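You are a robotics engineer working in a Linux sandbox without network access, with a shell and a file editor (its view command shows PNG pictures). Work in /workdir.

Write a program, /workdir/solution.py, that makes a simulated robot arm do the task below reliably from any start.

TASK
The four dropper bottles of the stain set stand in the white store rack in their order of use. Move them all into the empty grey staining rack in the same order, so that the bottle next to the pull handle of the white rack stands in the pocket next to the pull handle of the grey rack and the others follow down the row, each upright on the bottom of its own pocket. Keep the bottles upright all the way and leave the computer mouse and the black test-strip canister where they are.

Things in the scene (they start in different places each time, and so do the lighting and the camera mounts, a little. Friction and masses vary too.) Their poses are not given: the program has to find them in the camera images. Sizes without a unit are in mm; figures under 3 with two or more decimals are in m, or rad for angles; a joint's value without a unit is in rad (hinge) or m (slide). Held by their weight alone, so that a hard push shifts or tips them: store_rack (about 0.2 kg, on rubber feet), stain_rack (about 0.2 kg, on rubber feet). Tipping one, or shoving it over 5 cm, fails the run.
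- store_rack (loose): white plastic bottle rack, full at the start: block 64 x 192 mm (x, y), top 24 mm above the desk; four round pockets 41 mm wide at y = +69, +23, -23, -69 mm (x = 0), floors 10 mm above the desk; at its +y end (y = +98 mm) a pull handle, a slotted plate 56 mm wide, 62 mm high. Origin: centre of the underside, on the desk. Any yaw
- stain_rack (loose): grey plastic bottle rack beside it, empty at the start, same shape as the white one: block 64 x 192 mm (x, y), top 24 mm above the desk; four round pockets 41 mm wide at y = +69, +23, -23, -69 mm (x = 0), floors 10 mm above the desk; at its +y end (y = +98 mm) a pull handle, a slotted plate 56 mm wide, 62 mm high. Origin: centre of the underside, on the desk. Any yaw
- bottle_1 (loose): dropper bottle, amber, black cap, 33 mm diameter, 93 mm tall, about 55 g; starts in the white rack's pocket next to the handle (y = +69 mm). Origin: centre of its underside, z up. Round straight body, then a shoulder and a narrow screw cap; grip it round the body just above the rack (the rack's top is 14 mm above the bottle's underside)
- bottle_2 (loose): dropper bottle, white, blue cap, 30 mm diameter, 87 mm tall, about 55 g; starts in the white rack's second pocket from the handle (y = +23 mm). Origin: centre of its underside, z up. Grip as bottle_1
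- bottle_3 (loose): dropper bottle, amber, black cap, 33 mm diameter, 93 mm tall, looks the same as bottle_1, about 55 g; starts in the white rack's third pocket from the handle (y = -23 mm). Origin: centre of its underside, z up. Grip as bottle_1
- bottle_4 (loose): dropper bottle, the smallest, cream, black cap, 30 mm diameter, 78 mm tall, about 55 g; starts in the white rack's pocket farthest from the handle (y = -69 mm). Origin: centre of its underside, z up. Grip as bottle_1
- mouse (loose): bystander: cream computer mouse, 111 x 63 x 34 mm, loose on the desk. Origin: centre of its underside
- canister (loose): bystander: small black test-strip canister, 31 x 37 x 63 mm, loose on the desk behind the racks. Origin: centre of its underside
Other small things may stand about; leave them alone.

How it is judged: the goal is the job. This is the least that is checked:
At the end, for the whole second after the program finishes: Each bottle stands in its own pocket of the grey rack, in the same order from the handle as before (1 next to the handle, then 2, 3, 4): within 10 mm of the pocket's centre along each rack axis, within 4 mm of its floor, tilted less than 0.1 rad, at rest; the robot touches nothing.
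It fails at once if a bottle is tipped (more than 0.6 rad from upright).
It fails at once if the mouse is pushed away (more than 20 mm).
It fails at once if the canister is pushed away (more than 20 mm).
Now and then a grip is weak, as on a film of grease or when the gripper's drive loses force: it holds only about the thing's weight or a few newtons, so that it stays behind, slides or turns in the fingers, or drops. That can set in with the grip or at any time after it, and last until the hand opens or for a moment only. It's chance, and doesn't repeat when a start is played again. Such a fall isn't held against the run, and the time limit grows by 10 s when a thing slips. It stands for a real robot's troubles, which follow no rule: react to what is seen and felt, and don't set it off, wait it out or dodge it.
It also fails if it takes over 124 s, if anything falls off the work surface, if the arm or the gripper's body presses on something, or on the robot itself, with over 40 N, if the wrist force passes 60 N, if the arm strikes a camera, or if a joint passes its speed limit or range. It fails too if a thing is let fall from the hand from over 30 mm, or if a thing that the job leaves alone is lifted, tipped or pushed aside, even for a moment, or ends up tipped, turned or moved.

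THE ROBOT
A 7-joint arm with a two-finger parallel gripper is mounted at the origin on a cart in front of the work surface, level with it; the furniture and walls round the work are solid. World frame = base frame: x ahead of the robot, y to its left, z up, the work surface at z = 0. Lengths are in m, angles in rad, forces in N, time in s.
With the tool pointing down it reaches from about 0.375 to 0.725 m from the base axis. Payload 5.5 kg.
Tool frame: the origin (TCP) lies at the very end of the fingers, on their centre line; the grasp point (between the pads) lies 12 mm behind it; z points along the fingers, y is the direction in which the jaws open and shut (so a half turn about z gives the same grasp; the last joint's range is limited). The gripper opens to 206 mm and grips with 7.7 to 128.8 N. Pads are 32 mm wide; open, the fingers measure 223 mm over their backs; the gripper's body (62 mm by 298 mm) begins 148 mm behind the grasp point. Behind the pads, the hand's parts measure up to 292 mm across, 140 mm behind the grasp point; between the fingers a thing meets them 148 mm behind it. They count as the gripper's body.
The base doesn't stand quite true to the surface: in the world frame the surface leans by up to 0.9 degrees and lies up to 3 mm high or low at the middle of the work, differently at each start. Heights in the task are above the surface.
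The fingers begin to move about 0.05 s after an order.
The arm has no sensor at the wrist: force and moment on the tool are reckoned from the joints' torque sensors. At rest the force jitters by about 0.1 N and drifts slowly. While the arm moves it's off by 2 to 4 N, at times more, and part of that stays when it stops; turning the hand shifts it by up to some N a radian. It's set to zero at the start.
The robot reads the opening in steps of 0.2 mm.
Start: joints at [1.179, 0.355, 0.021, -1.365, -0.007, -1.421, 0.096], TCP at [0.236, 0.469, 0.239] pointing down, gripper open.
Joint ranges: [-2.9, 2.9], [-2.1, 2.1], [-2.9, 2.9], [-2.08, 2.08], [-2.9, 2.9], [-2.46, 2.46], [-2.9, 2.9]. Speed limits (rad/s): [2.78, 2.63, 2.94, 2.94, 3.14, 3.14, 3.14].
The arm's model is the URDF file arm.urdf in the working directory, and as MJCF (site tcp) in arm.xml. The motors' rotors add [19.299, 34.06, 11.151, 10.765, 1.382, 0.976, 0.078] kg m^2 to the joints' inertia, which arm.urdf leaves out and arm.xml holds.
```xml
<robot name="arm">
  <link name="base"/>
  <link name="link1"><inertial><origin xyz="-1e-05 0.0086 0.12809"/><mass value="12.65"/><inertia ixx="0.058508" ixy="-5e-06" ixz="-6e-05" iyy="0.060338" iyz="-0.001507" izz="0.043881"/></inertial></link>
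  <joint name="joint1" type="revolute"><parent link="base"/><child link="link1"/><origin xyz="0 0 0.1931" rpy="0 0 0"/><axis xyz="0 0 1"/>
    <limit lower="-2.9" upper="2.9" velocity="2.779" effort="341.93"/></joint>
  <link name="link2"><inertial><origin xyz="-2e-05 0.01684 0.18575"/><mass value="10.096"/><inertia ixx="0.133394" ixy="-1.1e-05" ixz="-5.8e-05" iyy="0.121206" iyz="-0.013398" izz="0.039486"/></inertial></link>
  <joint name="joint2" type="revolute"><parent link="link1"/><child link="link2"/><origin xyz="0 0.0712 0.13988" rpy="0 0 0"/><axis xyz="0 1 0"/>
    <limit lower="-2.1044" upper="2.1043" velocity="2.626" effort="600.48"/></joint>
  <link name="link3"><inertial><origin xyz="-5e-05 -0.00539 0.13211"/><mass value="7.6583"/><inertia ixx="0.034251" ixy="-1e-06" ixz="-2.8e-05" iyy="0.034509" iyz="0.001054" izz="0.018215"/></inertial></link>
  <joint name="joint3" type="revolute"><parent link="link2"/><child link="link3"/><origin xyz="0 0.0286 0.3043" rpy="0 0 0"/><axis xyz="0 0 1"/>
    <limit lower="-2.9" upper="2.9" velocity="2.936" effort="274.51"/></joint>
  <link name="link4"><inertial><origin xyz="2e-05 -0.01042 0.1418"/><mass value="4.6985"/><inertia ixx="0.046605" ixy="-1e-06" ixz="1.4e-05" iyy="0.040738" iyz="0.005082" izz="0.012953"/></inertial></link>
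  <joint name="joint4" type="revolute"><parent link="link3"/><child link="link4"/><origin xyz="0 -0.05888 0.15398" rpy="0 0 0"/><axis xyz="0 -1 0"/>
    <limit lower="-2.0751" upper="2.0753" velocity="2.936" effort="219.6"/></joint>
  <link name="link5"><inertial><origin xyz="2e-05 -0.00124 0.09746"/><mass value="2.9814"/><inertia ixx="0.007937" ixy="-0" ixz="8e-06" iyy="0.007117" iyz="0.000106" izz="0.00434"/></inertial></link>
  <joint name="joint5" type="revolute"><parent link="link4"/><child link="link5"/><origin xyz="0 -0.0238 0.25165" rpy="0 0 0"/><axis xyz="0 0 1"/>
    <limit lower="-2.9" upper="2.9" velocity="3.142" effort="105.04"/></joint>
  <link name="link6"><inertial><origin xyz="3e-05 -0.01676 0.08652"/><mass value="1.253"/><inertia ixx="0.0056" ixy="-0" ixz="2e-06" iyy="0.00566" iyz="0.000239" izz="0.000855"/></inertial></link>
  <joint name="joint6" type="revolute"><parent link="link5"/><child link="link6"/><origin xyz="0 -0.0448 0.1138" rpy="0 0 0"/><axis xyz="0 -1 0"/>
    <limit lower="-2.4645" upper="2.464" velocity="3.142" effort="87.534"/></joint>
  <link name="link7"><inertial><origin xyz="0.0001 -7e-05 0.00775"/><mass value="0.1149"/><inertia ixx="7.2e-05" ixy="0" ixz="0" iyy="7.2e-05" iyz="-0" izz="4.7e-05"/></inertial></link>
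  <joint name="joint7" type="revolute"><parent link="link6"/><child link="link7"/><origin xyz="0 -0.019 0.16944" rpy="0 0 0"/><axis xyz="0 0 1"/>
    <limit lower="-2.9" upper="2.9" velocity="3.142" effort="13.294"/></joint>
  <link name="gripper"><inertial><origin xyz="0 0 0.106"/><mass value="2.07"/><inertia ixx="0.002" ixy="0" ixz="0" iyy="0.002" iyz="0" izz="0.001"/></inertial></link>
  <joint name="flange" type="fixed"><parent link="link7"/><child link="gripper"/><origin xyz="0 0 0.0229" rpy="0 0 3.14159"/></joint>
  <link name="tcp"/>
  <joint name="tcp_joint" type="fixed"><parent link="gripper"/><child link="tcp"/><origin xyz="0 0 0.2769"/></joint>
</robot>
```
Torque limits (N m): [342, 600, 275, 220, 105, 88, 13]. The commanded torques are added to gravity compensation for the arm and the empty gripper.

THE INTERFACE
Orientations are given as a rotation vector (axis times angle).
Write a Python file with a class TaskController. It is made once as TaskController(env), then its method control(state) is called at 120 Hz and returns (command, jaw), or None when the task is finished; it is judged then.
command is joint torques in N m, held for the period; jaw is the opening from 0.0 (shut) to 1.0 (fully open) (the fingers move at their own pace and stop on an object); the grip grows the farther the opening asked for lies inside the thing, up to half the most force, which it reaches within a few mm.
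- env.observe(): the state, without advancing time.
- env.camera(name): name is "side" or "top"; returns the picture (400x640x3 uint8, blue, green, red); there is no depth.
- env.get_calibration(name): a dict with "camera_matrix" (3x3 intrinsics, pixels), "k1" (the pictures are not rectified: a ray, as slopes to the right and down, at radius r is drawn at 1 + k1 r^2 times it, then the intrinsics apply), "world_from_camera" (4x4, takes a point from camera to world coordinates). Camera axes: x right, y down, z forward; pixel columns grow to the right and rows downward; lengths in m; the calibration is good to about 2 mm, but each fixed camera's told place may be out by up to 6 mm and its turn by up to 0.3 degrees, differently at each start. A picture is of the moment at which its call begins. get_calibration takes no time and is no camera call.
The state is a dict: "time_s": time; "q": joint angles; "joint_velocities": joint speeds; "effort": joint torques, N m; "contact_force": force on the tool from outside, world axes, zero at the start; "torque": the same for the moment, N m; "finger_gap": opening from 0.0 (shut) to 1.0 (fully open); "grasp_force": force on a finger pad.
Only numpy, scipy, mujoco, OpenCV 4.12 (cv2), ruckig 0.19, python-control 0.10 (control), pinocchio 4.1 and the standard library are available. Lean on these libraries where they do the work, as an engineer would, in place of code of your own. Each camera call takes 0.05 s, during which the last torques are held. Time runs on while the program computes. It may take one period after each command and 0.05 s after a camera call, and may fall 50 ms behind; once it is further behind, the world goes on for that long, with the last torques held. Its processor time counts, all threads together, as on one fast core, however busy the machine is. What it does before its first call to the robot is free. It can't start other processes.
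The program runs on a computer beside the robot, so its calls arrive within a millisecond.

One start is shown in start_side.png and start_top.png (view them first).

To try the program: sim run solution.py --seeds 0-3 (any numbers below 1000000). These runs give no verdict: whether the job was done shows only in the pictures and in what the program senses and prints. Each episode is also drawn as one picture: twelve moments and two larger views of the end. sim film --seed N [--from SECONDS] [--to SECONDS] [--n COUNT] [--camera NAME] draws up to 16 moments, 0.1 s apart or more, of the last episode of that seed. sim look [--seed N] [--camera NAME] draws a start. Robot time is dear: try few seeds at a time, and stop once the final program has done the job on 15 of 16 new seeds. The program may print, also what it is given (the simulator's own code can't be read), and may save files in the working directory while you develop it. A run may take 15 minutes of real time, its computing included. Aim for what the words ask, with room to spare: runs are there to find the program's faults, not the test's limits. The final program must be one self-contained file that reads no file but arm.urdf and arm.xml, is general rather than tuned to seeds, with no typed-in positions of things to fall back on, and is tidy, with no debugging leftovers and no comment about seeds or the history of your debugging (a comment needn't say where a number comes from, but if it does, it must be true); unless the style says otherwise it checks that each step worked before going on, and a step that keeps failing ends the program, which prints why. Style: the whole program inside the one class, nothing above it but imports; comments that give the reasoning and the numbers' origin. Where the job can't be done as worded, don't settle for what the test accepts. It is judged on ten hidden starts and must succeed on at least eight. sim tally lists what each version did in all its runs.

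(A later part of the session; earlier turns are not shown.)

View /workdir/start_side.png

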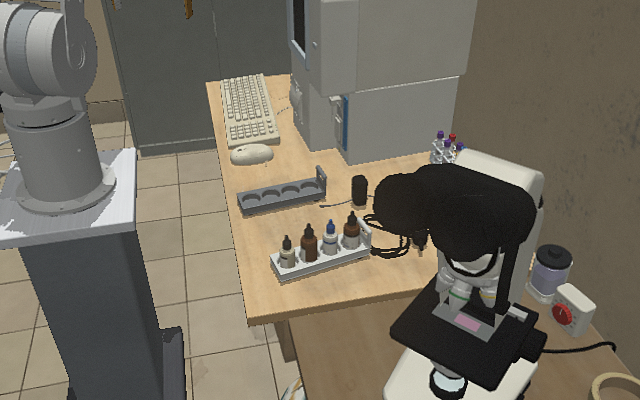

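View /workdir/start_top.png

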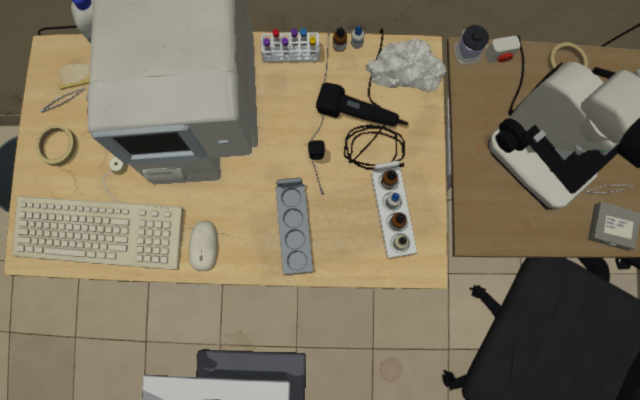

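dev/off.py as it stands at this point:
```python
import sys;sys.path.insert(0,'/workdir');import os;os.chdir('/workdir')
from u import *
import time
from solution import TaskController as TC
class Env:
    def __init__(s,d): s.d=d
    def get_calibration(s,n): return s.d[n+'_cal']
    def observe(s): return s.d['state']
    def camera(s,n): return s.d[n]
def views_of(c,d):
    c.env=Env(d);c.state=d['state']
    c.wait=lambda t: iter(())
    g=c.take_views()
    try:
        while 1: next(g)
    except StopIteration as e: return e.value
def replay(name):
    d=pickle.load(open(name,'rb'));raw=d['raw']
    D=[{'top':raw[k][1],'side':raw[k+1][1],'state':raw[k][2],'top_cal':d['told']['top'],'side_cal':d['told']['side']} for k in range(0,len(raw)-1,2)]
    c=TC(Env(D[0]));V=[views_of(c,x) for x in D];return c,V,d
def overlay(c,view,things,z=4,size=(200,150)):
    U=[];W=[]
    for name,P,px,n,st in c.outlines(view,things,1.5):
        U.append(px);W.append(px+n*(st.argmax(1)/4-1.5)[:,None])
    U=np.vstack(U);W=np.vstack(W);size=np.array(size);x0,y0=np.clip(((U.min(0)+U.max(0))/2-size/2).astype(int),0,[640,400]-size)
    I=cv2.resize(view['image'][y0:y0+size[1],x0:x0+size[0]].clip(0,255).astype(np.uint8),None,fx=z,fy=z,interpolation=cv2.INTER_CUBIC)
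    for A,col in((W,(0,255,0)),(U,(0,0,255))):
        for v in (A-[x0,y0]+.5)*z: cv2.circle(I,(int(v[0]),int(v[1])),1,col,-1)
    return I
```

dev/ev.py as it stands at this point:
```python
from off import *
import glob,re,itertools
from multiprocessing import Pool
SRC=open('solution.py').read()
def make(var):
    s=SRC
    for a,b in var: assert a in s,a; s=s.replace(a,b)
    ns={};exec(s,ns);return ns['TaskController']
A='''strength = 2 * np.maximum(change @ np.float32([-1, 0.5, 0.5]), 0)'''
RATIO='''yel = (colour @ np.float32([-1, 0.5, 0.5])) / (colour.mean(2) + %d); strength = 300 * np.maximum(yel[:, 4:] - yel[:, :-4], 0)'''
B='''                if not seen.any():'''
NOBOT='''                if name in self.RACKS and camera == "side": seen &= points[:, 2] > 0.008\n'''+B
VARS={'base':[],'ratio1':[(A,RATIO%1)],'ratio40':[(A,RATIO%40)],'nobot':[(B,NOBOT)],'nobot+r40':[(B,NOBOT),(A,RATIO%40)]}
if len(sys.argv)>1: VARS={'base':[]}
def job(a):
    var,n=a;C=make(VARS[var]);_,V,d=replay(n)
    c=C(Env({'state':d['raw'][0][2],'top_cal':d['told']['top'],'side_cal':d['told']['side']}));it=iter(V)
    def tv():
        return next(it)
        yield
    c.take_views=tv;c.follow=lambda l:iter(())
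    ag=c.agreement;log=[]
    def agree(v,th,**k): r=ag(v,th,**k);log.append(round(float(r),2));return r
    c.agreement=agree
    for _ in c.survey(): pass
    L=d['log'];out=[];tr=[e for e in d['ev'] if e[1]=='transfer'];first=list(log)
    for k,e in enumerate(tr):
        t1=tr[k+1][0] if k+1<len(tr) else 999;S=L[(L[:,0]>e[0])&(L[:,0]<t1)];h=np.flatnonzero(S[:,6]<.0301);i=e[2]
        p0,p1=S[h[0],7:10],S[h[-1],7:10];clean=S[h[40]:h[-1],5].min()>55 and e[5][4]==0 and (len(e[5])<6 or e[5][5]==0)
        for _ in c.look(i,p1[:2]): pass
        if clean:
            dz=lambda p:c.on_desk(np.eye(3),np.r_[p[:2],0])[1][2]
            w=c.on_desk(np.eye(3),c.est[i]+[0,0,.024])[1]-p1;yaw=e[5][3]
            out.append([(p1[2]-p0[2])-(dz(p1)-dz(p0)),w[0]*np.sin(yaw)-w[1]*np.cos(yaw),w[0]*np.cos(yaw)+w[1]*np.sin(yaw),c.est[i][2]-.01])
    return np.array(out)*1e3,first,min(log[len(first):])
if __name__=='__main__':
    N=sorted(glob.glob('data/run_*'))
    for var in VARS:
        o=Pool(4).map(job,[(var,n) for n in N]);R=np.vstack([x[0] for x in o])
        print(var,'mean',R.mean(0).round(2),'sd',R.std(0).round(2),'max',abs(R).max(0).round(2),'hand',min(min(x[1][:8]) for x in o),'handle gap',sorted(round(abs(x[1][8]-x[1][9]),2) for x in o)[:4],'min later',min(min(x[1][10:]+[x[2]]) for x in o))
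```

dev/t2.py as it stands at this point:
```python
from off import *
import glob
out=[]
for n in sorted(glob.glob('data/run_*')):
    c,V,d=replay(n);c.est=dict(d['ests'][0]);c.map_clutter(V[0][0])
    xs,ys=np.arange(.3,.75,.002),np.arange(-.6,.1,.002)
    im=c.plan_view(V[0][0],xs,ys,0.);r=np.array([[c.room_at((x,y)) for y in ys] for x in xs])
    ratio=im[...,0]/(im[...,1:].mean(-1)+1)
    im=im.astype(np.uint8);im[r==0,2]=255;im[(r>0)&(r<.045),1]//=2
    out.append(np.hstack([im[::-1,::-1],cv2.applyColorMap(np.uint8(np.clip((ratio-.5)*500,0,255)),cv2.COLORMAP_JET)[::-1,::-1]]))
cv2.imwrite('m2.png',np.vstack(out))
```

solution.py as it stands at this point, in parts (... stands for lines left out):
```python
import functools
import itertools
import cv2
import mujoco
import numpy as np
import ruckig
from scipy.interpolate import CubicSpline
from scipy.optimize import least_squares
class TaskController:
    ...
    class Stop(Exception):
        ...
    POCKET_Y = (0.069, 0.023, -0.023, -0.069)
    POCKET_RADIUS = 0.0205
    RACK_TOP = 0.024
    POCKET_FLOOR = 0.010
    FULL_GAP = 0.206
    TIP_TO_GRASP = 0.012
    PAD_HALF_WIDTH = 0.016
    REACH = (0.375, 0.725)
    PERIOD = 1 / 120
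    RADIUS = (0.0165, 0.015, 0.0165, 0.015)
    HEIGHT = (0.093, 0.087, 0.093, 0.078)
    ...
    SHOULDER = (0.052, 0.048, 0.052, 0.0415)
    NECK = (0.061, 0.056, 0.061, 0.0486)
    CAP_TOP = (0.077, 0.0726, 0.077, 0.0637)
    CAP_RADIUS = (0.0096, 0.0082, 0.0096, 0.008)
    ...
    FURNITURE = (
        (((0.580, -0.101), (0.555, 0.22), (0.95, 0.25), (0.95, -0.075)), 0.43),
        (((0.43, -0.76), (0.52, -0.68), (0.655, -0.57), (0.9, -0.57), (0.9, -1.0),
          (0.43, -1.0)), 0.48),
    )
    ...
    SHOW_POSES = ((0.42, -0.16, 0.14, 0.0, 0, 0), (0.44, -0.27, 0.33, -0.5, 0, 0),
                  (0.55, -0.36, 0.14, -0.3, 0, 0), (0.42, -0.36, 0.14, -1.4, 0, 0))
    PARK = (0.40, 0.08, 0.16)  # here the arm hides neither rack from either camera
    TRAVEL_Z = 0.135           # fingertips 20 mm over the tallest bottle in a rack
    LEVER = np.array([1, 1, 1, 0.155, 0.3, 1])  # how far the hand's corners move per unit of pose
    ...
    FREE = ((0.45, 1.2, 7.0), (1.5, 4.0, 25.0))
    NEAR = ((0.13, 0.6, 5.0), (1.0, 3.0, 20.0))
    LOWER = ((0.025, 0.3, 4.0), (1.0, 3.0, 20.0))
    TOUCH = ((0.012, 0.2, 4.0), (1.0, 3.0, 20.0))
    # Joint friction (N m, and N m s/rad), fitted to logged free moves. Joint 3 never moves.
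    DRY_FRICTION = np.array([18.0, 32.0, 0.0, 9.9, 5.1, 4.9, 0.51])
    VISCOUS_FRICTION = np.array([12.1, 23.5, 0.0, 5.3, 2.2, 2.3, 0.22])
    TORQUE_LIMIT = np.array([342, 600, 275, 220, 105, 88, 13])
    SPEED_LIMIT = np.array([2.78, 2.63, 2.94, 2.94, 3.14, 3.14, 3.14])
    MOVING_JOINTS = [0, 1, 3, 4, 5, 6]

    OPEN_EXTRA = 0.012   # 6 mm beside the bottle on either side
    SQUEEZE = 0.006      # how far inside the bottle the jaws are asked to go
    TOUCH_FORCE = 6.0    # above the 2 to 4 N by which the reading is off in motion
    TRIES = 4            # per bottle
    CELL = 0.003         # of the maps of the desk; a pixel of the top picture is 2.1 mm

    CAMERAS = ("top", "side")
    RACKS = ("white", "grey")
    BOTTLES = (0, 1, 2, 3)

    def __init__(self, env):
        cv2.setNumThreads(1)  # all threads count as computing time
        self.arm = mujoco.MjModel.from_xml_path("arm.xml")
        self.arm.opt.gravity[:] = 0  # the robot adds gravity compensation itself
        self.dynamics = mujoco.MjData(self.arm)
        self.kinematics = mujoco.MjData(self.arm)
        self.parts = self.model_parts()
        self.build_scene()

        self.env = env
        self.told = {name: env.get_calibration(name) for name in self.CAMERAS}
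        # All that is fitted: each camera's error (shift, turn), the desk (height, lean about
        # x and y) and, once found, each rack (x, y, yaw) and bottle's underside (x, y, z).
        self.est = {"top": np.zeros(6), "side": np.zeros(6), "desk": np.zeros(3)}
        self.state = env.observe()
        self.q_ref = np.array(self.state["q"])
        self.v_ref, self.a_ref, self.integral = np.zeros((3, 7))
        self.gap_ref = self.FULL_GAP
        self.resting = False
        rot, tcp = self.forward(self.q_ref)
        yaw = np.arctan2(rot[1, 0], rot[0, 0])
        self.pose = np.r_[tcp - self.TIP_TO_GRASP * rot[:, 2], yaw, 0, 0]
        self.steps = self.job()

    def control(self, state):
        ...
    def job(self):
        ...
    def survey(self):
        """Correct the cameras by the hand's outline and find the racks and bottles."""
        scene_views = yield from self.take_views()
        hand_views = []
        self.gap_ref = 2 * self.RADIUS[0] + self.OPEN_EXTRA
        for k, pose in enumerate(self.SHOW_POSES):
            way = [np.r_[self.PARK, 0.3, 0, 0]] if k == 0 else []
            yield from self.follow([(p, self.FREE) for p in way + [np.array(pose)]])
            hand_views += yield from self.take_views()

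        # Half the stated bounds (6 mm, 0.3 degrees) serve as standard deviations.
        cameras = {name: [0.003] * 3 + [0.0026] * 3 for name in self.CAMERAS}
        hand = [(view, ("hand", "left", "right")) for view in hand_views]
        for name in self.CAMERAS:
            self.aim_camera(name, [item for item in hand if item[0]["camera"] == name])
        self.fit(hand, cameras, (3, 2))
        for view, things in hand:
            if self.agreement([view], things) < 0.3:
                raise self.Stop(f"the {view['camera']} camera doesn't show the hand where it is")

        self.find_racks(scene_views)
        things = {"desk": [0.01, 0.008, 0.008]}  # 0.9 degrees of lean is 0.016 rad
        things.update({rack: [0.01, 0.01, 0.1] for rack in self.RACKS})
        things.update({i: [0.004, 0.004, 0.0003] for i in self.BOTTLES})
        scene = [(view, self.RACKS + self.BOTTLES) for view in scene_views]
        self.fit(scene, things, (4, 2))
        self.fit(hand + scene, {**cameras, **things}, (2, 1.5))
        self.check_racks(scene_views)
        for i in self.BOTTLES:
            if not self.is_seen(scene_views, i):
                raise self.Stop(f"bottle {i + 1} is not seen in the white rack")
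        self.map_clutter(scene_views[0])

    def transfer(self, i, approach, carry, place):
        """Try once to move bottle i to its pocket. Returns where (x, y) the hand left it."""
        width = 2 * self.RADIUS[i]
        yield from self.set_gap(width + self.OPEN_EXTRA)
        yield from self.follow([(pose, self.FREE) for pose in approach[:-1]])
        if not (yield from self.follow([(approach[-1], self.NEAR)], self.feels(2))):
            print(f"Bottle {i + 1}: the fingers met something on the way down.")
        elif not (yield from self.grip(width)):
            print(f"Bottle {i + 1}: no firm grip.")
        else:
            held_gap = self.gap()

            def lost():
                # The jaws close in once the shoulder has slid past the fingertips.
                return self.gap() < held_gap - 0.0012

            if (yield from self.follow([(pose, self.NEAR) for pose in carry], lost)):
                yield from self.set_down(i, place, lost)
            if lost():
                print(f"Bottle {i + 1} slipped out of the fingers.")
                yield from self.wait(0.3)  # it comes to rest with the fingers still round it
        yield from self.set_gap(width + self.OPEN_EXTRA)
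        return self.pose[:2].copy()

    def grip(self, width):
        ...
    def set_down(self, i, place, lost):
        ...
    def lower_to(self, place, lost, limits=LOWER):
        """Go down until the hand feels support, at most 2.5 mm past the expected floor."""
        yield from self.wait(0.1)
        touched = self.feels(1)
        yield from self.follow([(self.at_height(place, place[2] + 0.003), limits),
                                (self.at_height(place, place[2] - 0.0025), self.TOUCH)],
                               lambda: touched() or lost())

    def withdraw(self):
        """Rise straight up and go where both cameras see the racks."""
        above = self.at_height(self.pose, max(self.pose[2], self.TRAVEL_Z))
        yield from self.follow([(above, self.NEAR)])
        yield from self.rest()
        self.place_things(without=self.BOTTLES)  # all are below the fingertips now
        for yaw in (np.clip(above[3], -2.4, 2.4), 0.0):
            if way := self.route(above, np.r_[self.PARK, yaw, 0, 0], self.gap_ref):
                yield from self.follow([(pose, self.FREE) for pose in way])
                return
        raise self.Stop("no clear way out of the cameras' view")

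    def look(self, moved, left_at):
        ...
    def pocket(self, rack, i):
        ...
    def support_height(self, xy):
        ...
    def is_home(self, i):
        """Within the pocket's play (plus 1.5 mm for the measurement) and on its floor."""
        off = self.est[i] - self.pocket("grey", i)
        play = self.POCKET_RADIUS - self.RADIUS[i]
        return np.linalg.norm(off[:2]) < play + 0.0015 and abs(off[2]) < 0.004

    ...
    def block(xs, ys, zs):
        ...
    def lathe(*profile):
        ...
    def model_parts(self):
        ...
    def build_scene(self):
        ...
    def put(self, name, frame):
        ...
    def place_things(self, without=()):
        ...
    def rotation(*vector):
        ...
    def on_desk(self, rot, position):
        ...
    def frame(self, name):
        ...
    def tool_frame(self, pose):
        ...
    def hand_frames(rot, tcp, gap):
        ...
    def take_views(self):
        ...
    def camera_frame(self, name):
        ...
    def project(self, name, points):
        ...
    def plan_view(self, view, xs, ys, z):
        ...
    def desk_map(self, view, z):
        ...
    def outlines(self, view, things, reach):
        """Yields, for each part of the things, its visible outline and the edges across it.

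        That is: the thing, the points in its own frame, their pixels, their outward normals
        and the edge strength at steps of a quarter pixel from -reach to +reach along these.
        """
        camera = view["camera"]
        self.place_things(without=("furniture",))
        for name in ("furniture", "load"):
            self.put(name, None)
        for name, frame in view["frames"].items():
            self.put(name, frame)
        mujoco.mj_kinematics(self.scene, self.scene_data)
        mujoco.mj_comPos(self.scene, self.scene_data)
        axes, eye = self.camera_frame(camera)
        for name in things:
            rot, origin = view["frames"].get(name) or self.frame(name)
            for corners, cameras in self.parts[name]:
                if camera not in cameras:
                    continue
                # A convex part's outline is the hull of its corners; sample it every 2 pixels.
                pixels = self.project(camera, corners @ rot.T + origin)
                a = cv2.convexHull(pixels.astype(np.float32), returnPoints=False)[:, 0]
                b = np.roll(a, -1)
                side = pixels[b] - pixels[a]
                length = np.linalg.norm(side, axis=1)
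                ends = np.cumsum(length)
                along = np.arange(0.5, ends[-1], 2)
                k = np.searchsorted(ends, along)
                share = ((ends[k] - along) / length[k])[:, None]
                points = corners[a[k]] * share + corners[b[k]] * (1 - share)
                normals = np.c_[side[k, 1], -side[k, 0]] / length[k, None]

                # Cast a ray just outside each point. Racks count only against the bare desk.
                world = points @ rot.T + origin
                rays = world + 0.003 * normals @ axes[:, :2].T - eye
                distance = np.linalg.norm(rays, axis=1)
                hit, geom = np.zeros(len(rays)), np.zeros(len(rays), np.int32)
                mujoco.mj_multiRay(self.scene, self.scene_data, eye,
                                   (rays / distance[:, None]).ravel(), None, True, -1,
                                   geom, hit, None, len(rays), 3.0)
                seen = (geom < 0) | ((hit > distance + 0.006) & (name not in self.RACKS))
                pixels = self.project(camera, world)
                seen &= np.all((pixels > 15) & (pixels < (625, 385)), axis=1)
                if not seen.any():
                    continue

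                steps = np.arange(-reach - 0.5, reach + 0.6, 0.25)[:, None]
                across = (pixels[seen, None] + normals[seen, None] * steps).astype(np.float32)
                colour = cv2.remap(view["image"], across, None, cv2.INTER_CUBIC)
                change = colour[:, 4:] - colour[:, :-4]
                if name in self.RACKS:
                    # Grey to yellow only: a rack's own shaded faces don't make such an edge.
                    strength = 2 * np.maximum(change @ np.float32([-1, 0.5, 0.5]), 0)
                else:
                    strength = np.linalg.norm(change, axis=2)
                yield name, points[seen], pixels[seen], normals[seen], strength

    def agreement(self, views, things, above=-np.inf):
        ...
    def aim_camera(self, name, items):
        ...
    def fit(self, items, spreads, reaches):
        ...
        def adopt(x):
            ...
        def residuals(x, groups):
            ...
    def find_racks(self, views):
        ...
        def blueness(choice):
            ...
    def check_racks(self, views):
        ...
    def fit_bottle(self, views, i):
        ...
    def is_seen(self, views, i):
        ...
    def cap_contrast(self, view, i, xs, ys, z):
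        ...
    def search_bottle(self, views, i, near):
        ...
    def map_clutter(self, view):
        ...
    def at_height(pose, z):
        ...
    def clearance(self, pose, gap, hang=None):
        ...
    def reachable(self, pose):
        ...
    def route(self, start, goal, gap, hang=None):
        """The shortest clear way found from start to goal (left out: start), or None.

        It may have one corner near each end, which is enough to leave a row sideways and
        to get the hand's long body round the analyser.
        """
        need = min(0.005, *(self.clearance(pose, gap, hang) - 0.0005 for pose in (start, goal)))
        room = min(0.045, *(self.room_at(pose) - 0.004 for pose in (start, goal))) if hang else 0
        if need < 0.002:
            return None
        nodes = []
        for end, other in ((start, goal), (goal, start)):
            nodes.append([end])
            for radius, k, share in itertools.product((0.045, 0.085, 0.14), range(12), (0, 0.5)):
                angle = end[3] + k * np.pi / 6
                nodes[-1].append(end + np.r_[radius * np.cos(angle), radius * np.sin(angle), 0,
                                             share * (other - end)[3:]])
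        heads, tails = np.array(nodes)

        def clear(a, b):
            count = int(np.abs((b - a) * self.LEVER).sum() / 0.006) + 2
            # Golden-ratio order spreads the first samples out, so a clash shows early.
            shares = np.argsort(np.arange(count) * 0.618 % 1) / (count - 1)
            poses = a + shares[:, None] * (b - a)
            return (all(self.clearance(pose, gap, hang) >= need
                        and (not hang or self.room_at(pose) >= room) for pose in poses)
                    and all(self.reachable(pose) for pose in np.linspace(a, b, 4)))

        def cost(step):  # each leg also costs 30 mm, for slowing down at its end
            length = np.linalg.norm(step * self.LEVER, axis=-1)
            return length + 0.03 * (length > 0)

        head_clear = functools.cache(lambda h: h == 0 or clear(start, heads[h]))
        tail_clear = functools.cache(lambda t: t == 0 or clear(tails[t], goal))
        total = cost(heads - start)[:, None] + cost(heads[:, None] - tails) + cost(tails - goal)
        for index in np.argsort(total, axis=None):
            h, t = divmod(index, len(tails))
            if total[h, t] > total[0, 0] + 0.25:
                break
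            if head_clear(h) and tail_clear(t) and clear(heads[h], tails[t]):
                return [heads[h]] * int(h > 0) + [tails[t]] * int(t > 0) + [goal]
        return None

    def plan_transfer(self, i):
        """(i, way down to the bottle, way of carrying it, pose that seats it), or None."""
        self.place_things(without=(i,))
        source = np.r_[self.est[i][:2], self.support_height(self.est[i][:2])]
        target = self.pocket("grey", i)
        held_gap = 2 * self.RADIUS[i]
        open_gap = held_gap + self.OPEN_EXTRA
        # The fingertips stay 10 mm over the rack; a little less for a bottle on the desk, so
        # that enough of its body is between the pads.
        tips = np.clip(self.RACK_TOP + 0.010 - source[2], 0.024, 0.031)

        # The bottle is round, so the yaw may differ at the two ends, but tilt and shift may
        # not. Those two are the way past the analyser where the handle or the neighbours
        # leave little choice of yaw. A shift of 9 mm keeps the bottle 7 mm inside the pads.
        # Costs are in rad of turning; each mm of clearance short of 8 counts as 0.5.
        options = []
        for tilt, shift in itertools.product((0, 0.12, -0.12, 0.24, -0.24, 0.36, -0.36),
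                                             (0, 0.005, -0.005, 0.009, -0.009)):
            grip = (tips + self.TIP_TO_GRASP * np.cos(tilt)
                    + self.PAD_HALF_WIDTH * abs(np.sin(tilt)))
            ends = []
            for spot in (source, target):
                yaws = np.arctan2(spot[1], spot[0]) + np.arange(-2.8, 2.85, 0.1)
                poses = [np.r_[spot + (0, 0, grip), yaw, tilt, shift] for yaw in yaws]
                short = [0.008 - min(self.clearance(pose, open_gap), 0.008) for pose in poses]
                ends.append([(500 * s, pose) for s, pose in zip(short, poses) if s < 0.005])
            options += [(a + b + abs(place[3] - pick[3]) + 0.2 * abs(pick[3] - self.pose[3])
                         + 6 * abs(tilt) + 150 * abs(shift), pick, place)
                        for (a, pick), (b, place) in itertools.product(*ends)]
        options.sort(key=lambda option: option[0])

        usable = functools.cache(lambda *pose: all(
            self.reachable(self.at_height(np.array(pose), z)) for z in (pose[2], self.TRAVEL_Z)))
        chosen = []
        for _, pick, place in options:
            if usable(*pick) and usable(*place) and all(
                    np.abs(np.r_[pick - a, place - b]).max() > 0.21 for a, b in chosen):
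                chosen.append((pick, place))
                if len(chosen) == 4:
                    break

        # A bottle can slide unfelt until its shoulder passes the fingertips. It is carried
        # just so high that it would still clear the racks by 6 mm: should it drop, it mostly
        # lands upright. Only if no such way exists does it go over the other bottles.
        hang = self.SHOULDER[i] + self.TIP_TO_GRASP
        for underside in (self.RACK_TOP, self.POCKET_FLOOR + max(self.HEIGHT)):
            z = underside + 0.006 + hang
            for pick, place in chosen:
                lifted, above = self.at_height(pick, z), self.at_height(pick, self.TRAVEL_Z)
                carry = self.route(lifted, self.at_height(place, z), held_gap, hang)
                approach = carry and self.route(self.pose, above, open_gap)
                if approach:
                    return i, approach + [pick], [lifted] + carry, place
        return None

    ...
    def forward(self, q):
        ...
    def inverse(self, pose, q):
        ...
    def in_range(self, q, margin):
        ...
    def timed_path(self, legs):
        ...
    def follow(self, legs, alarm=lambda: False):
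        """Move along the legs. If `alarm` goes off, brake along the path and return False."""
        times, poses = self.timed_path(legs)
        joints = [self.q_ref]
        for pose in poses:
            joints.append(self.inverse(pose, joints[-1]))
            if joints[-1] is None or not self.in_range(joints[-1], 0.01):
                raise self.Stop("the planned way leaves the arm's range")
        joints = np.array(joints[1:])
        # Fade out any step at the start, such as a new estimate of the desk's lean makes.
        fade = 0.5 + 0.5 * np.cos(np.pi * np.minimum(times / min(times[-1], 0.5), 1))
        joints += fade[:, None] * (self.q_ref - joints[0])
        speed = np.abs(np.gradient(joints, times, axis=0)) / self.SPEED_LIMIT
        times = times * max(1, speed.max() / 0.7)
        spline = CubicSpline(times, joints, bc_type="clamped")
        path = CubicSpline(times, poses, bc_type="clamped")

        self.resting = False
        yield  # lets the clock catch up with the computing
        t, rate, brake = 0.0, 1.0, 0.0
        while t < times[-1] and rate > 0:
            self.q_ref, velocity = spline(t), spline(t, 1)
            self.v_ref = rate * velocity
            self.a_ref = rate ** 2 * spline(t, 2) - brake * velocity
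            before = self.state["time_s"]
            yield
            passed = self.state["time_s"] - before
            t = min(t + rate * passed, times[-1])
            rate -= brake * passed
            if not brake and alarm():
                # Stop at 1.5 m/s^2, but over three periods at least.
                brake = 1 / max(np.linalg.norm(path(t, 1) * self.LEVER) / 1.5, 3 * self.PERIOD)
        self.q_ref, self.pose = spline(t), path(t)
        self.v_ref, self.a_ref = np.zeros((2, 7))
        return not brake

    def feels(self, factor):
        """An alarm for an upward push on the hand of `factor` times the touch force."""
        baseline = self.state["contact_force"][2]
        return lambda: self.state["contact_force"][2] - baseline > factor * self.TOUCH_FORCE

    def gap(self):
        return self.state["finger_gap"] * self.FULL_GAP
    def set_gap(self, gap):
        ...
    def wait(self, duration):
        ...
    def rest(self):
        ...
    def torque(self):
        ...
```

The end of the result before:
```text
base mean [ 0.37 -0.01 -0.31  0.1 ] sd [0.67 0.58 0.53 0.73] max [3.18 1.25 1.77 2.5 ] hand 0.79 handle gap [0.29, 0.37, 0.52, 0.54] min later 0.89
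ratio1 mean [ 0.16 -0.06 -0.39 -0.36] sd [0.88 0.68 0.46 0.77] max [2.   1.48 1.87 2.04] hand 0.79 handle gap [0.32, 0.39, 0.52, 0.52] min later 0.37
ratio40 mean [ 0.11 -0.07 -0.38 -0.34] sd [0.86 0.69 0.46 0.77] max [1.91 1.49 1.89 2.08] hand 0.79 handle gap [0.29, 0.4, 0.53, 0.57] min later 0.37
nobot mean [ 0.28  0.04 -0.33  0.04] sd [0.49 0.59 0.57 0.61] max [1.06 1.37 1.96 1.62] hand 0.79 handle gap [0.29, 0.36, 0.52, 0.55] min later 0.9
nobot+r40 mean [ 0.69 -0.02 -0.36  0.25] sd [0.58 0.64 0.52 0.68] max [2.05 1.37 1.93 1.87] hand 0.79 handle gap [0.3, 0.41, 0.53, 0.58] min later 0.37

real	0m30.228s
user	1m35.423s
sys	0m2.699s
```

```bash
cd /workdir; python3 - <<'E'
s=open('solution.py').read()
def rep(a,b):
    global s
    assert s.count(a)==1,(a,s.count(a)); s=s.replace(a,b)
rep('''                if not seen.any():''','''                if name in self.RACKS and camera == "side":
                    seen &= points[:, 2] > 0.008  # the lower edge merges with its shadow
                if not seen.any():''')
a=s.index("    def transfer("); b=s.index("    def withdraw(")
s=s[:a]+'''    def transfer(self, i, approach, way, place):
        """Try once to move bottle i to its pocket. Returns where (x, y) the hand left it."""
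        yield from self.set_gap(self.open_gap(i))
        yield from self.follow([(pose, self.FREE) for pose in approach[:-1]])
        if not (yield from self.follow([(approach[-1], self.NEAR)], self.feels(self.BUMP_FORCE))):
            print(f"Bottle {i + 1}: the fingers met something on the way down.")
        elif not (yield from self.grip(i)):
            print(f"Bottle {i + 1}: no firm grip.")
        else:
            yield from self.carry(i, way, place)
        yield from self.set_gap(self.open_gap(i))
        return self.pose[:2].copy()

    def open_gap(self, i):
        return 2 * (self.RADIUS[i] + self.FINGER_ROOM)

    def grip(self, i):
        """Close on the bottle; true if the opening fits its body and the pads press on it."""
        width = 2 * self.RADIUS[i]
        for _ in range(2):
            yield from self.set_gap(width - self.SQUEEZE)
            # In a firm grip the opening reads about 1.5 mm less than the bottle's width.
            if abs(self.gap() - width) < 0.003 and self.state["grasp_force"] > self.FIRM_GRIP:
                return True
            yield from self.set_gap(self.open_gap(i))
        return False

    def carry(self, i, way, place):
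        """Carry the bottle and set it down: in its pocket or, if the grip weakens, on the
        first flat spot, so that it doesn't drop on a rack's edge or arrive askew."""
        pick, held_gap = self.pose, self.gap()
        weak, refuge = False, None

        def at_shoulder():  # the jaws close in as the shoulder slides past the fingertips
            return self.gap() < held_gap - 0.0012

        def lost():
            return at_shoulder() and self.state["grasp_force"] < 0.5

        def alarm():
            nonlocal weak, refuge
            weak = weak or at_shoulder() or self.state["grasp_force"] < self.FIRM_GRIP
            refuge = self.flat_spot(i, pick, place) if weak else None
            return lost() or refuge is not None

        if (yield from self.follow([(pose, self.NEAR) for pose in way], alarm)):
            yield from self.seat(i, place, lost)
        elif not lost():
            print(f"Bottle {i + 1}: weak grip; setting it down to grip it anew.")
            yield from self.lower_to(refuge, lost)
        if lost():
            print(f"Bottle {i + 1} slipped out of the fingers.")
            yield from self.wait(0.3)  # it comes to rest with the fingers still round its cap

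    def flat_spot(self, i, pick, place):
        """The pose that stands the bottle safely where the hand would halt now, or None."""
        if np.linalg.norm(self.halt_pose[:2] - pick[:2]) < 0.004:
            return pick
        grip = place[2] - self.POCKET_FLOOR
        on_desk = self.at_height(self.halt_pose, grip)
        if self.clearance(on_desk, self.open_gap(i), grip) > 0.005 and self.reachable(on_desk):
            return on_desk
        return None

    def seat(self, i, place, lost):
        """Lower the bottle until it stands on the pocket's floor."""
        yield from self.lower_to(place, lost)
        early = self.pose[2] - place[2]
        if lost() or early < 0.009:  # the rim is 14 mm up, so it is past the rim
            return
        # Either it stands on the rim, or it has slid down in the fingers and is on the floor.
        # Only in the first case does it go deeper after a step aside, smaller than its play.
        print(f"Bottle {i + 1} touched down {1000 * early:.0f} mm early; feeling for the pocket.")
        for step in ((1, 0), (-1, 0), (0, 1), (0, -1), (0, 0)):
            aside = place.copy()
            aside[:2] += 0.003 * self.rotation(0, 0, place[3])[:2, :2] @ step
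            yield from self.follow([(self.at_height(self.pose, self.pose[2] + 0.002), self.NEAR)])
            yield from self.lower_to(aside, lost, self.TOUCH)
            if lost() or self.pose[2] - place[2] < early - 0.007:
                return

    def lower_to(self, pose, lost, limits=LOWER):
        """Go down until the hand feels support, or 2.5 mm past where it should have: in a
        weak grip the bottle slides up between the pads and nothing is felt."""
        yield from self.follow([(self.at_height(pose, self.pose[2]), self.NEAR)])
        touched = self.feels(self.TOUCH_FORCE)
        yield from self.follow([(self.at_height(pose, min(self.pose[2], pose[2] + 0.003)), limits),
                                (self.at_height(pose, pose[2] - 0.0025), self.TOUCH)],
                               lambda: touched() or lost())

'''+s[b:]
rep('''    OPEN_EXTRA = 0.012   # 6 mm beside the bottle on either side
    SQUEEZE = 0.006      # how far inside the bottle the jaws are asked to go
    TOUCH_FORCE = 6.0    # above the 2 to 4 N by which the reading is off in motion
    TRIES = 4            # per bottle
''','''    FINGER_ROOM = 0.006  # between an open finger and the bottle
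    SQUEEZE = 0.006      # jaws asked this far inside: full grip, and travel left to show a slip
    FIRM_GRIP = 32.0     # half the 64 N of a full grip
    TOUCH_FORCE = 6.0    # above the 2 to 4 N by which the reading is off in motion
    BUMP_FORCE = 12.0    # the same for quick moves, in which it is off by more
    TRIES = 5            # per bottle
''')
rep("self.gap_ref = 2 * self.RADIUS[0] + self.OPEN_EXTRA","self.gap_ref = self.open_gap(0)")
rep('''        held_gap = 2 * self.RADIUS[i]
        open_gap = held_gap + self.OPEN_EXTRA
''','''        gap = self.open_gap(i)  # also in carrying, so that the hand may open anywhere
''')
rep("self.clearance(pose, open_gap)","self.clearance(pose, gap)")
rep('''                carry = self.route(lifted, self.at_height(place, z), held_gap, hang)
                approach = carry and self.route(self.pose, above, open_gap)
                if approach:
                    return i, approach + [pick], [lifted] + carry, place''','''                way = self.route(lifted, self.at_height(place, z), gap, hang)
                approach = way and self.route(self.pose, above, gap)
                if approach:
                    return i, approach + [pick], [lifted] + way, place''')
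rep('''    def feels(self, factor):
        """An alarm for an upward push on the hand of `factor` times the touch force."""''','''    def feels(self, force):
        """An alarm for an upward push on the hand, counted from the present reading."""''')
rep("baseline > factor * self.TOUCH_FORCE","baseline > force")
rep('''            if not brake and alarm():
                # Stop at 1.5 m/s^2, but over three periods at least.
                brake = 1 / max(np.linalg.norm(path(t, 1) * self.LEVER) / 1.5, 3 * self.PERIOD)
''','''            if not brake:
                # Braking is at 1.5 m/s^2, but over three periods at least.
                braking = max(np.linalg.norm(path(t, 1) * self.LEVER) / 1.5, 3 * self.PERIOD)
                self.halt_pose = path(min(t + braking / 2, times[-1]))
                brake = alarm() / braking
''')
rep("        self.steps = self.job()","        self.halt_pose = self.pose  # where the hand would come to rest if it braked now\n        self.steps = self.job()")
rep("(0.045, 0.085, 0.14)","(0.055, 0.09, 0.14)")
rep('''        """Within the pocket's play (plus 1.5 mm for the measurement) and on its floor."""''','''        """Within the pocket's play, plus 2 mm for the measurement, and down in it. The fit
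        goes by cap and shoulder, so a bottle that leans on the rim is far outside this."""''')
rep("play + 0.0015 and abs(off[2]) < 0.004","play + 0.002 and abs(off[2]) < 0.004")
rep('''        self.place_things(without=("furniture",))
        for name in ("furniture", "load"):''','''        self.place_things()
        for name in ("furniture", "load"):''')
open('solution.py','w').write(s)
E
cat > dev/fake.txt <<'E'


Logged = TaskController
class TaskController(Logged):
    """Development only: tells the program of a force dip that isn't there, to exercise the set-down path."""
    done=None; t0=None
    def grip(s,i):
        r=yield from super().grip(i)
        s.done=s.done or set()
        s.t0=None if i in s.done else s.state['time_s']+[1.3,0.3,1.6,1.9][i]; s.done.add(i)
        return r
    def control(s,st):
        if s.t0 and s.t0<st['time_s']<s.t0+.1: st=dict(st,grasp_force=6.)
        return super().control(st)
E
cat solution.py dev/wrap.txt dev/fake.txt > dev/faked.py; sim run dev/faked.py --seeds 3,17; cd dev; OPENBLAS_NUM_THREADS=1 python3 t4.py
```

```text
seed 3: ran (77.3 s, 3.16 s of it while the program computed)
  peaks (forces smoothed over 0.04 s; joint_speed as a share of its limit): {'wrist_N': 18.93, 'joint_speed': 0.48}
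  printed:
    data/run_3602381829.pkl
    t=6.8 W [ 0.469 -0.165  0.768] G [ 0.497 -0.387  3.845] desk [-7.3  0.3 -5.9]
    Bottle 1: weak grip; setting it down to grip it anew.
    t=7.7 b1 tilt 0.00 shift 0 dyaw -0.01 z 0.173 gap 31.5 F 64.4 | early -0.3 Fz 25.0 WEAK 11.94-12.03 of 10.72-17.51 minF 6.0 | in grey [-117.4 -325.6    0.5] racks moved [0.0, 0.0]
    t=20.1 b1 tilt 0.00 shift 0 dyaw -0.01 z 0.173 gap 31.5 F 64.4 | early -0.4 Fz 14.7 | in grey [-0.6  0.2  0.3] racks moved [0.2, 0.0]
    Bottle 2: weak grip; setting it down to grip it anew.
    t=36.5 b2 tilt 0.00 shift 0 dyaw 0.05 z 0.090 gap 28.7 F 64.3 | early -0.2 Fz 17.4 WEAK 39.52-39.61 of 39.31-40.89 minF 6.0 | in grey [-120.8 -235.2    0.5] racks moved [0.3, 0.0]
    t=43.6 b2 tilt 0.00 shift 0 dyaw 0.05 z 0.090 gap 28.7 F 64.3 | early -0.8 Fz 18.1 | in grey [-0.4 -0.1 -1.2] racks moved [0.1, 0.0]
    t=54.8 b3 tilt 0.00 shift 0 dyaw 0.00 z 0.094 gap 31.3 F 64.4 | early -0.9 Fz 15.1 WEAK 59.23-59.32 of 57.70-62.43 minF 6.0 | in grey [ 0.1 -0.4  0.1] racks moved [0.0, 0.0]
    t=65.6 b4 tilt 0.00 shift 0 dyaw -0.05 z 0.084 gap 28.5 F 64.4 | early -1.3 Fz 17.3 WEAK 71.00-71.08 of 69.17-72.92 minF 6.0 | in grey [ 0.2 -0.3 -1.2] racks moved [0.1, 0.1]
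    Seen: all four bottles stand in their pockets of the grey rack.
seed 17: ran (91.42 s, 3.15 s of it while the program computed)
  peaks (forces smoothed over 0.04 s; joint_speed as a share of its limit): {'wrist_N': 17.59, 'joint_speed': 0.7}
  printed:
    data/run_3601733558.pkl
    t=6.8 W [ 0.516 -0.388  5.706] G [ 0.471 -0.165  0.398] desk [1.4 6.3 0.8]
    Bottle 1: weak grip; setting it down to grip it anew.
    t=7.7 b1 tilt 0.12 shift 9 dyaw 0.32 z 0.094 gap 31.9 F 64.4 | early -10.6 Fz 22.1 WEAK 11.50-11.59 of 10.28-14.43 minF 6.0 | in grey [ -26.2 -191.7   -9.1] racks moved [0.1, 0.1]
    t=17.9 b1 tilt -0.12 shift 9 dyaw 0.00 z 0.094 gap 31.5 F 64.4 | early 0.9 Fz 17.3 | in grey [0.2 0.5 0.9] racks moved [0.0, 0.0]
    Bottle 2: weak grip; setting it down to grip it anew.
    t=28.3 b2 tilt 0.00 shift 0 dyaw 0.01 z 0.090 gap 28.5 F 64.4 | early -0.2 Fz 13.7 WEAK 32.39-32.48 of 32.17-33.76 minF 6.0 | in grey [ -22.8 -234.5   -0. ] racks moved [0.0, 0.0]
    t=37.4 b2 tilt 0.00 shift 0 dyaw 0.00 z 0.090 gap 28.5 F 64.4 | early 0.7 Fz 21.1 | in grey [-0.3 -0.8  0.4] racks moved [0.1, 0.0]
    Bottle 3: weak grip; setting it down to grip it anew.
    t=48.8 b3 tilt 0.00 shift 0 dyaw 0.01 z 0.094 gap 31.7 F 64.4 | early -10.0 Fz 20.9 WEAK 54.21-54.30 of 52.69-56.92 minF 6.0 | in grey [ -32.5 -105.7   -9.6] racks moved [0.1, 0.0]
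    t=60.4 b3 tilt 0.00 shift 0 dyaw -0.03 z 0.094 gap 31.7 F 64.4 | early 0.7 Fz 20.9 | in grey [0.1 0.4 1.4] racks moved [0.0, 0.0]
    Bottle 4: weak grip; setting it down to grip it anew.
    t=70.7 b4 tilt 0.00 shift 0 dyaw 0.02 z 0.084 gap 28.5 F 64.4 | early -2.5 Fz 0.0 WEAK 74.54-75.16 of 74.54-75.16 minF 3.9 | in grey [-102.2 -192.9   -1.2] racks moved [0.0, 0.1]
    t=78.8 b4 tilt 0.00 shift 0 dyaw 0.02 z 0.084 gap 28.5 F 64.4 | early 1.0 Fz 19.7 | in grey [-0.1  0.1 -0. ] racks moved [0.1, 0.0]
    Seen: all four bottles stand in their pockets of the grey rack.
seed 3 drawn, picture: /workdir/pics/film_29_3.png
seed 17 drawn, picture: /workdir/pics/film_29_17.png
2 run
1600 time 0.2573383200624999 0.6652382299999999 high 0.011875 tilts (array([0.  , 0.12, 0.24, 0.36]), array([1517,   59,   18,    6])) clear [0.0038 0.004  0.0041 0.0043 0.0044 0.0047 0.0048 0.0049 0.0049 0.0049] T 3.0898575054238058 5.195430800090794
[[ 21.       0.       0.5637   1.       0.12     0.01     2.984    0.005    1.3603]
 [ 61.       0.       0.6016   1.       0.12     0.01     3.0129   0.009    1.3892]
 [ 63.       0.       0.5026   1.       0.       0.01     3.2634   0.       0.1654]
 [113.       0.       0.4636   1.       0.       0.01     3.1504   0.       0.847 ]
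 [115.       3.       0.6652   1.       0.       0.0057   4.463    0.       0.0368]
 [139.       0.       0.4445   1.       0.       0.01     3.046    0.       0.2265]
 [142.       3.       0.6401   1.       0.       0.01     3.8605   0.       0.0251]
 [162.       3.       0.6502   1.       0.       0.0088   3.1236   0.       0.0122]
 [197.       0.       0.5247   1.       0.       0.01     3.019    0.009    0.0001]
 [217.       0.       0.5155   1.       0.       0.01     2.7599   0.009    0.551 ]
 [233.       0.       0.5538   1.       0.       0.01     4.3035   0.       0.7481]
 [245.       0.       0.584    1.       0.       0.005    4.3452   0.       0.5856]
 [253.       0.       0.5361   1.       0.       0.01     4.3433   0.       0.6151]
 [284.       0.       0.4005   1.       0.       0.01     3.1969   0.       0.0603]
 [287.       0.       0.4942   1.       0.24     0.006    3.2513   0.005    0.1449]
 [329.       0.       0.6299   1.       0.       0.01     3.9622   0.       0.0368]
 [351.       0.       0.4674   1.       0.       0.0093   3.3513   0.       0.7848]
 [357.       0.       0.4767   1.       0.       0.01     3.4503   0.       0.401 ]
 [381.       0.       0.6522   1.       0.       0.0058   3.9163   0.       0.3483]] (array([0.   , 0.005, 0.009]), array([1454,   81,   65])) [2.5237 2.5469 2.6026 2.7216 2.7426 2.8138 2.8552 2.8714 3.0916 3.1805]
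```

```bash
cd /workdir; cat > dev/fake2.txt <<'E'


Logged = TaskController
class TaskController(Logged):
    """Development only: misplaces the target, to exercise feeling for the pocket."""
    done=None
    def transfer(s,i,approach,way,place):
        s.done=s.done or set()
        if i not in s.done:
            s.done.add(i); d=np.zeros(6); d[:3]=[(.0055,0,0),(0,0,-.012),(-.004,.004,0),(0,0,0)][i]
            place=place+d; way[-1]=way[-1]+d*[1,1,0,0,0,0]
        return (yield from super().transfer(i,approach,way,place))
E
cat solution.py dev/wrap.txt dev/fake2.txt > dev/faked2.py; sed 's/itertools.product((0, 0.12, -0.12, 0.24, -0.24, 0.36, -0.36),/itertools.product(((0.24,-0.24),(0.36,-0.36))[i%2],/' solution.py | cat - dev/wrap.txt > dev/tilted.py
sim run dev/faked2.py --seeds 7; sim run dev/tilted.py --seeds 5
cd dev; cat > t7.py <<'E'
from off import *
import glob
from multiprocessing import Pool
def job(n):
    c,V,d=replay(n);rng=np.random.default_rng(0);T=[];F=[];S=[]
    for k,e in enumerate(d['ests']):
        v=V[0] if k==0 else V[4+k]
        for i in range(4):
            c.est={a:b.copy() for a,b in e.items()};cc=lambda:(c.agreement(v,(i,)),c.cap_contrast(v[0],i,c.est[i][:1],c.est[i][1:2],c.est[i][2]).item()+1.25)
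            T.append(cc());true=c.est[i].copy()
            r=min(c.RACKS,key=lambda r:-np.linalg.norm(c.pocket(r,i)-true));c.est[i]=c.pocket(r,i);c.fit_bottle(v,i);F.append(cc())
            if i==(k-1)%4:
                t=time.process_time()
                try: c.search_bottle(v,i,true+np.r_[rng.uniform(-.04,.04,2),0]);S.append((np.linalg.norm(c.est[i]-true)*1e3,time.process_time()-t))
                except c.Stop as x: S.append((999,0))
    return T,F,S
if __name__=='__main__':
    o=Pool(4).map(job,sorted(glob.glob('data/run_*')));T,F,S=(np.vstack([x[k] for x in o]) for k in range(3))
    print(len(T),'true',np.sort(T,0)[:6].T,'false',np.sort(F,0)[-6:].T,'search',len(S),np.sort(S,0)[-8:].T)
E
OPENBLAS_NUM_THREADS=1 python3 t7.py
```

```text
seed 7: ran (62.98 s, 1.89 s of it while the program computed)
  peaks (forces smoothed over 0.04 s; joint_speed as a share of its limit): {'wrist_N': 23.97, 'joint_speed': 0.43}
  printed:
    data/run_3893927901.pkl
    t=6.8 W [ 0.472 -0.159  4.807] G [ 0.511 -0.379  1.721] desk [ 1.5 13.1 -2.5]
    Bottle 1 touched down 13 mm early; feeling for the pocket.
    t=7.7 b1 tilt 0.00 shift 0 dyaw 0.05 z 0.094 gap 31.7 F 64.4 | early 13.2 Fz 14.1 | early 13.5 Fz 13.5 | early -0.4 Fz 21.3 | in grey [-0.1 -2.8  0.1] racks moved [0.1, 0.1]
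    Bottle 2 touched down 12 mm early; feeling for the pocket.
    t=21.7 b2 tilt 0.00 shift 0 dyaw 0.04 z 0.090 gap 28.7 F 64.4 | early 11.8 Fz 27.9 | early 12.0 Fz 18.6 | early 11.9 Fz 21.1 | early 11.8 Fz 21.3 | early 11.9 Fz 23.8 | early 11.9 Fz 19.2 | in grey [ 1.4 -0.2 -0.7] racks moved [0.0, 0.0]
    Bottle 3 touched down 13 mm early; feeling for the pocket.
    t=36.4 b3 tilt 0.00 shift 0 dyaw 0.03 z 0.094 gap 31.5 F 64.4 | early 12.8 Fz 7.5 | early 13.5 Fz 8.2 | early 13.8 Fz 5.7 | early 14.0 Fz 10.4 | early 0.4 Fz 15.1 | in grey [2.3 2.4 0.8] racks moved [0.0, 0.2]
    t=50.9 b4 tilt 0.00 shift 0 dyaw 0.02 z 0.084 gap 28.7 F 64.4 | early 0.8 Fz 13.6 | in grey [ 0.7 -0.5  0.3] racks moved [0.0, 0.1]
    Seen: all four bottles stand in their pockets of the grey rack.
seed 7 drawn, picture: /workdir/pics/film_30_7.png
1 run
seed 5: ran (54.41 s, 1.32 s of it while the program computed)
  peaks (forces smoothed over 0.04 s; joint_speed as a share of its limit): {'wrist_N': 13.16, 'joint_speed': 0.7}
  printed:
    data/run_3993409454.pkl
    t=6.8 W [ 0.469 -0.165  5.187] G [ 0.515 -0.38   3.128] desk [ 1.7 13.4  0.9]
    t=7.7 b1 tilt -0.24 shift -5 dyaw -1.87 z 0.094 gap 31.5 F 64.4 | early -0.0 Fz 14.7 | in grey [-0.3 -1.4  0.3] racks moved [0.2, 0.0]
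    t=20.1 b2 tilt -0.36 shift 0 dyaw 0.74 z 0.090 gap 28.5 F 64.4 | early -0.1 Fz 15.9 | in grey [ 0.3 -1.3  0. ] racks moved [0.1, 0.0]
    t=32.7 b3 tilt -0.24 shift 0 dyaw 0.27 z 0.094 gap 31.7 F 64.4 | early -0.0 Fz 15.9 | in grey [-0.2 -0.3  0.2] racks moved [0.0, 0.0]
    t=43.3 b4 tilt -0.36 shift 0 dyaw 0.00 z 0.084 gap 28.3 F 64.4 | early -0.1 Fz 14.4 | in grey [ 0.8 -0.2 -0.2] racks moved [0.0, 0.0]
    Seen: all four bottles stand in their pockets of the grey rack.
seed 5 drawn, picture: /workdir/pics/film_31_5.png
1 run
368 true [[0.8918 0.9025 0.9051 0.9059 0.9092 0.9115]
 [1.3595 1.3605 1.3606 1.3714 1.3781 1.3847]] false [[0.8072 0.8116 0.8163 0.8204 0.8511 0.8988]
 [0.986  0.9883 0.9899 0.9902 0.9908 1.073 ]] search 92 [[0.7517 0.8742 0.8802 1.0798 1.3739 1.8729 4.2877 7.6073]
 [0.6041 0.622  0.6742 0.6963 0.7075 0.7139 0.7557 0.8332]]
```

```bash
cd /workdir/dev; cat > t8.py <<'E'
from off import *
import glob
R=[]
for n in sorted(glob.glob('data/run_*')):
    c,V,d=replay(n);b=[]
    for k,e in enumerate(d['ests']):
        v=V[0] if k==0 else V[4+k];c.est=e
        for i in range(4): b.append((c.cap_contrast(v[0],i,e[i][:1],e[i][1:2],e[i][2]).item()+1.25,i,k,n,v[0]['image'],c.project('top',c.frame(i)[1]+[0,0,.07])))
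    R.append(min(b,key=lambda x:x[0]))
R.sort(key=lambda x:x[0]);print([(round(r[0],2),)+r[1:3] for r in R])
cv2.imwrite('m.png',np.hstack([cv2.resize(cv2.getRectSubPix(r[4].astype(np.uint8),(80,80),tuple(r[5])),None,fx=5,fy=5,interpolation=cv2.INTER_CUBIC) for r in R[:4]]))
E
python3 t8.py
```

View /workdir/m.png

```text
[(1.36, 0, 3), (1.38, 0, 2), (1.42, 0, 3), (1.42, 2, 3), (1.54, 2, 3), (1.6, 2, 2), (1.73, 2, 3), (2.19, 2, 3), (2.36, 0, 3), (2.41, 0, 0), (2.51, 0, 1), (2.52, 2, 4), (2.53, 2, 4), (2.54, 2, 0), (2.55, 0, 0), (2.63, 2, 0), (2.67, 0, 1)]
```

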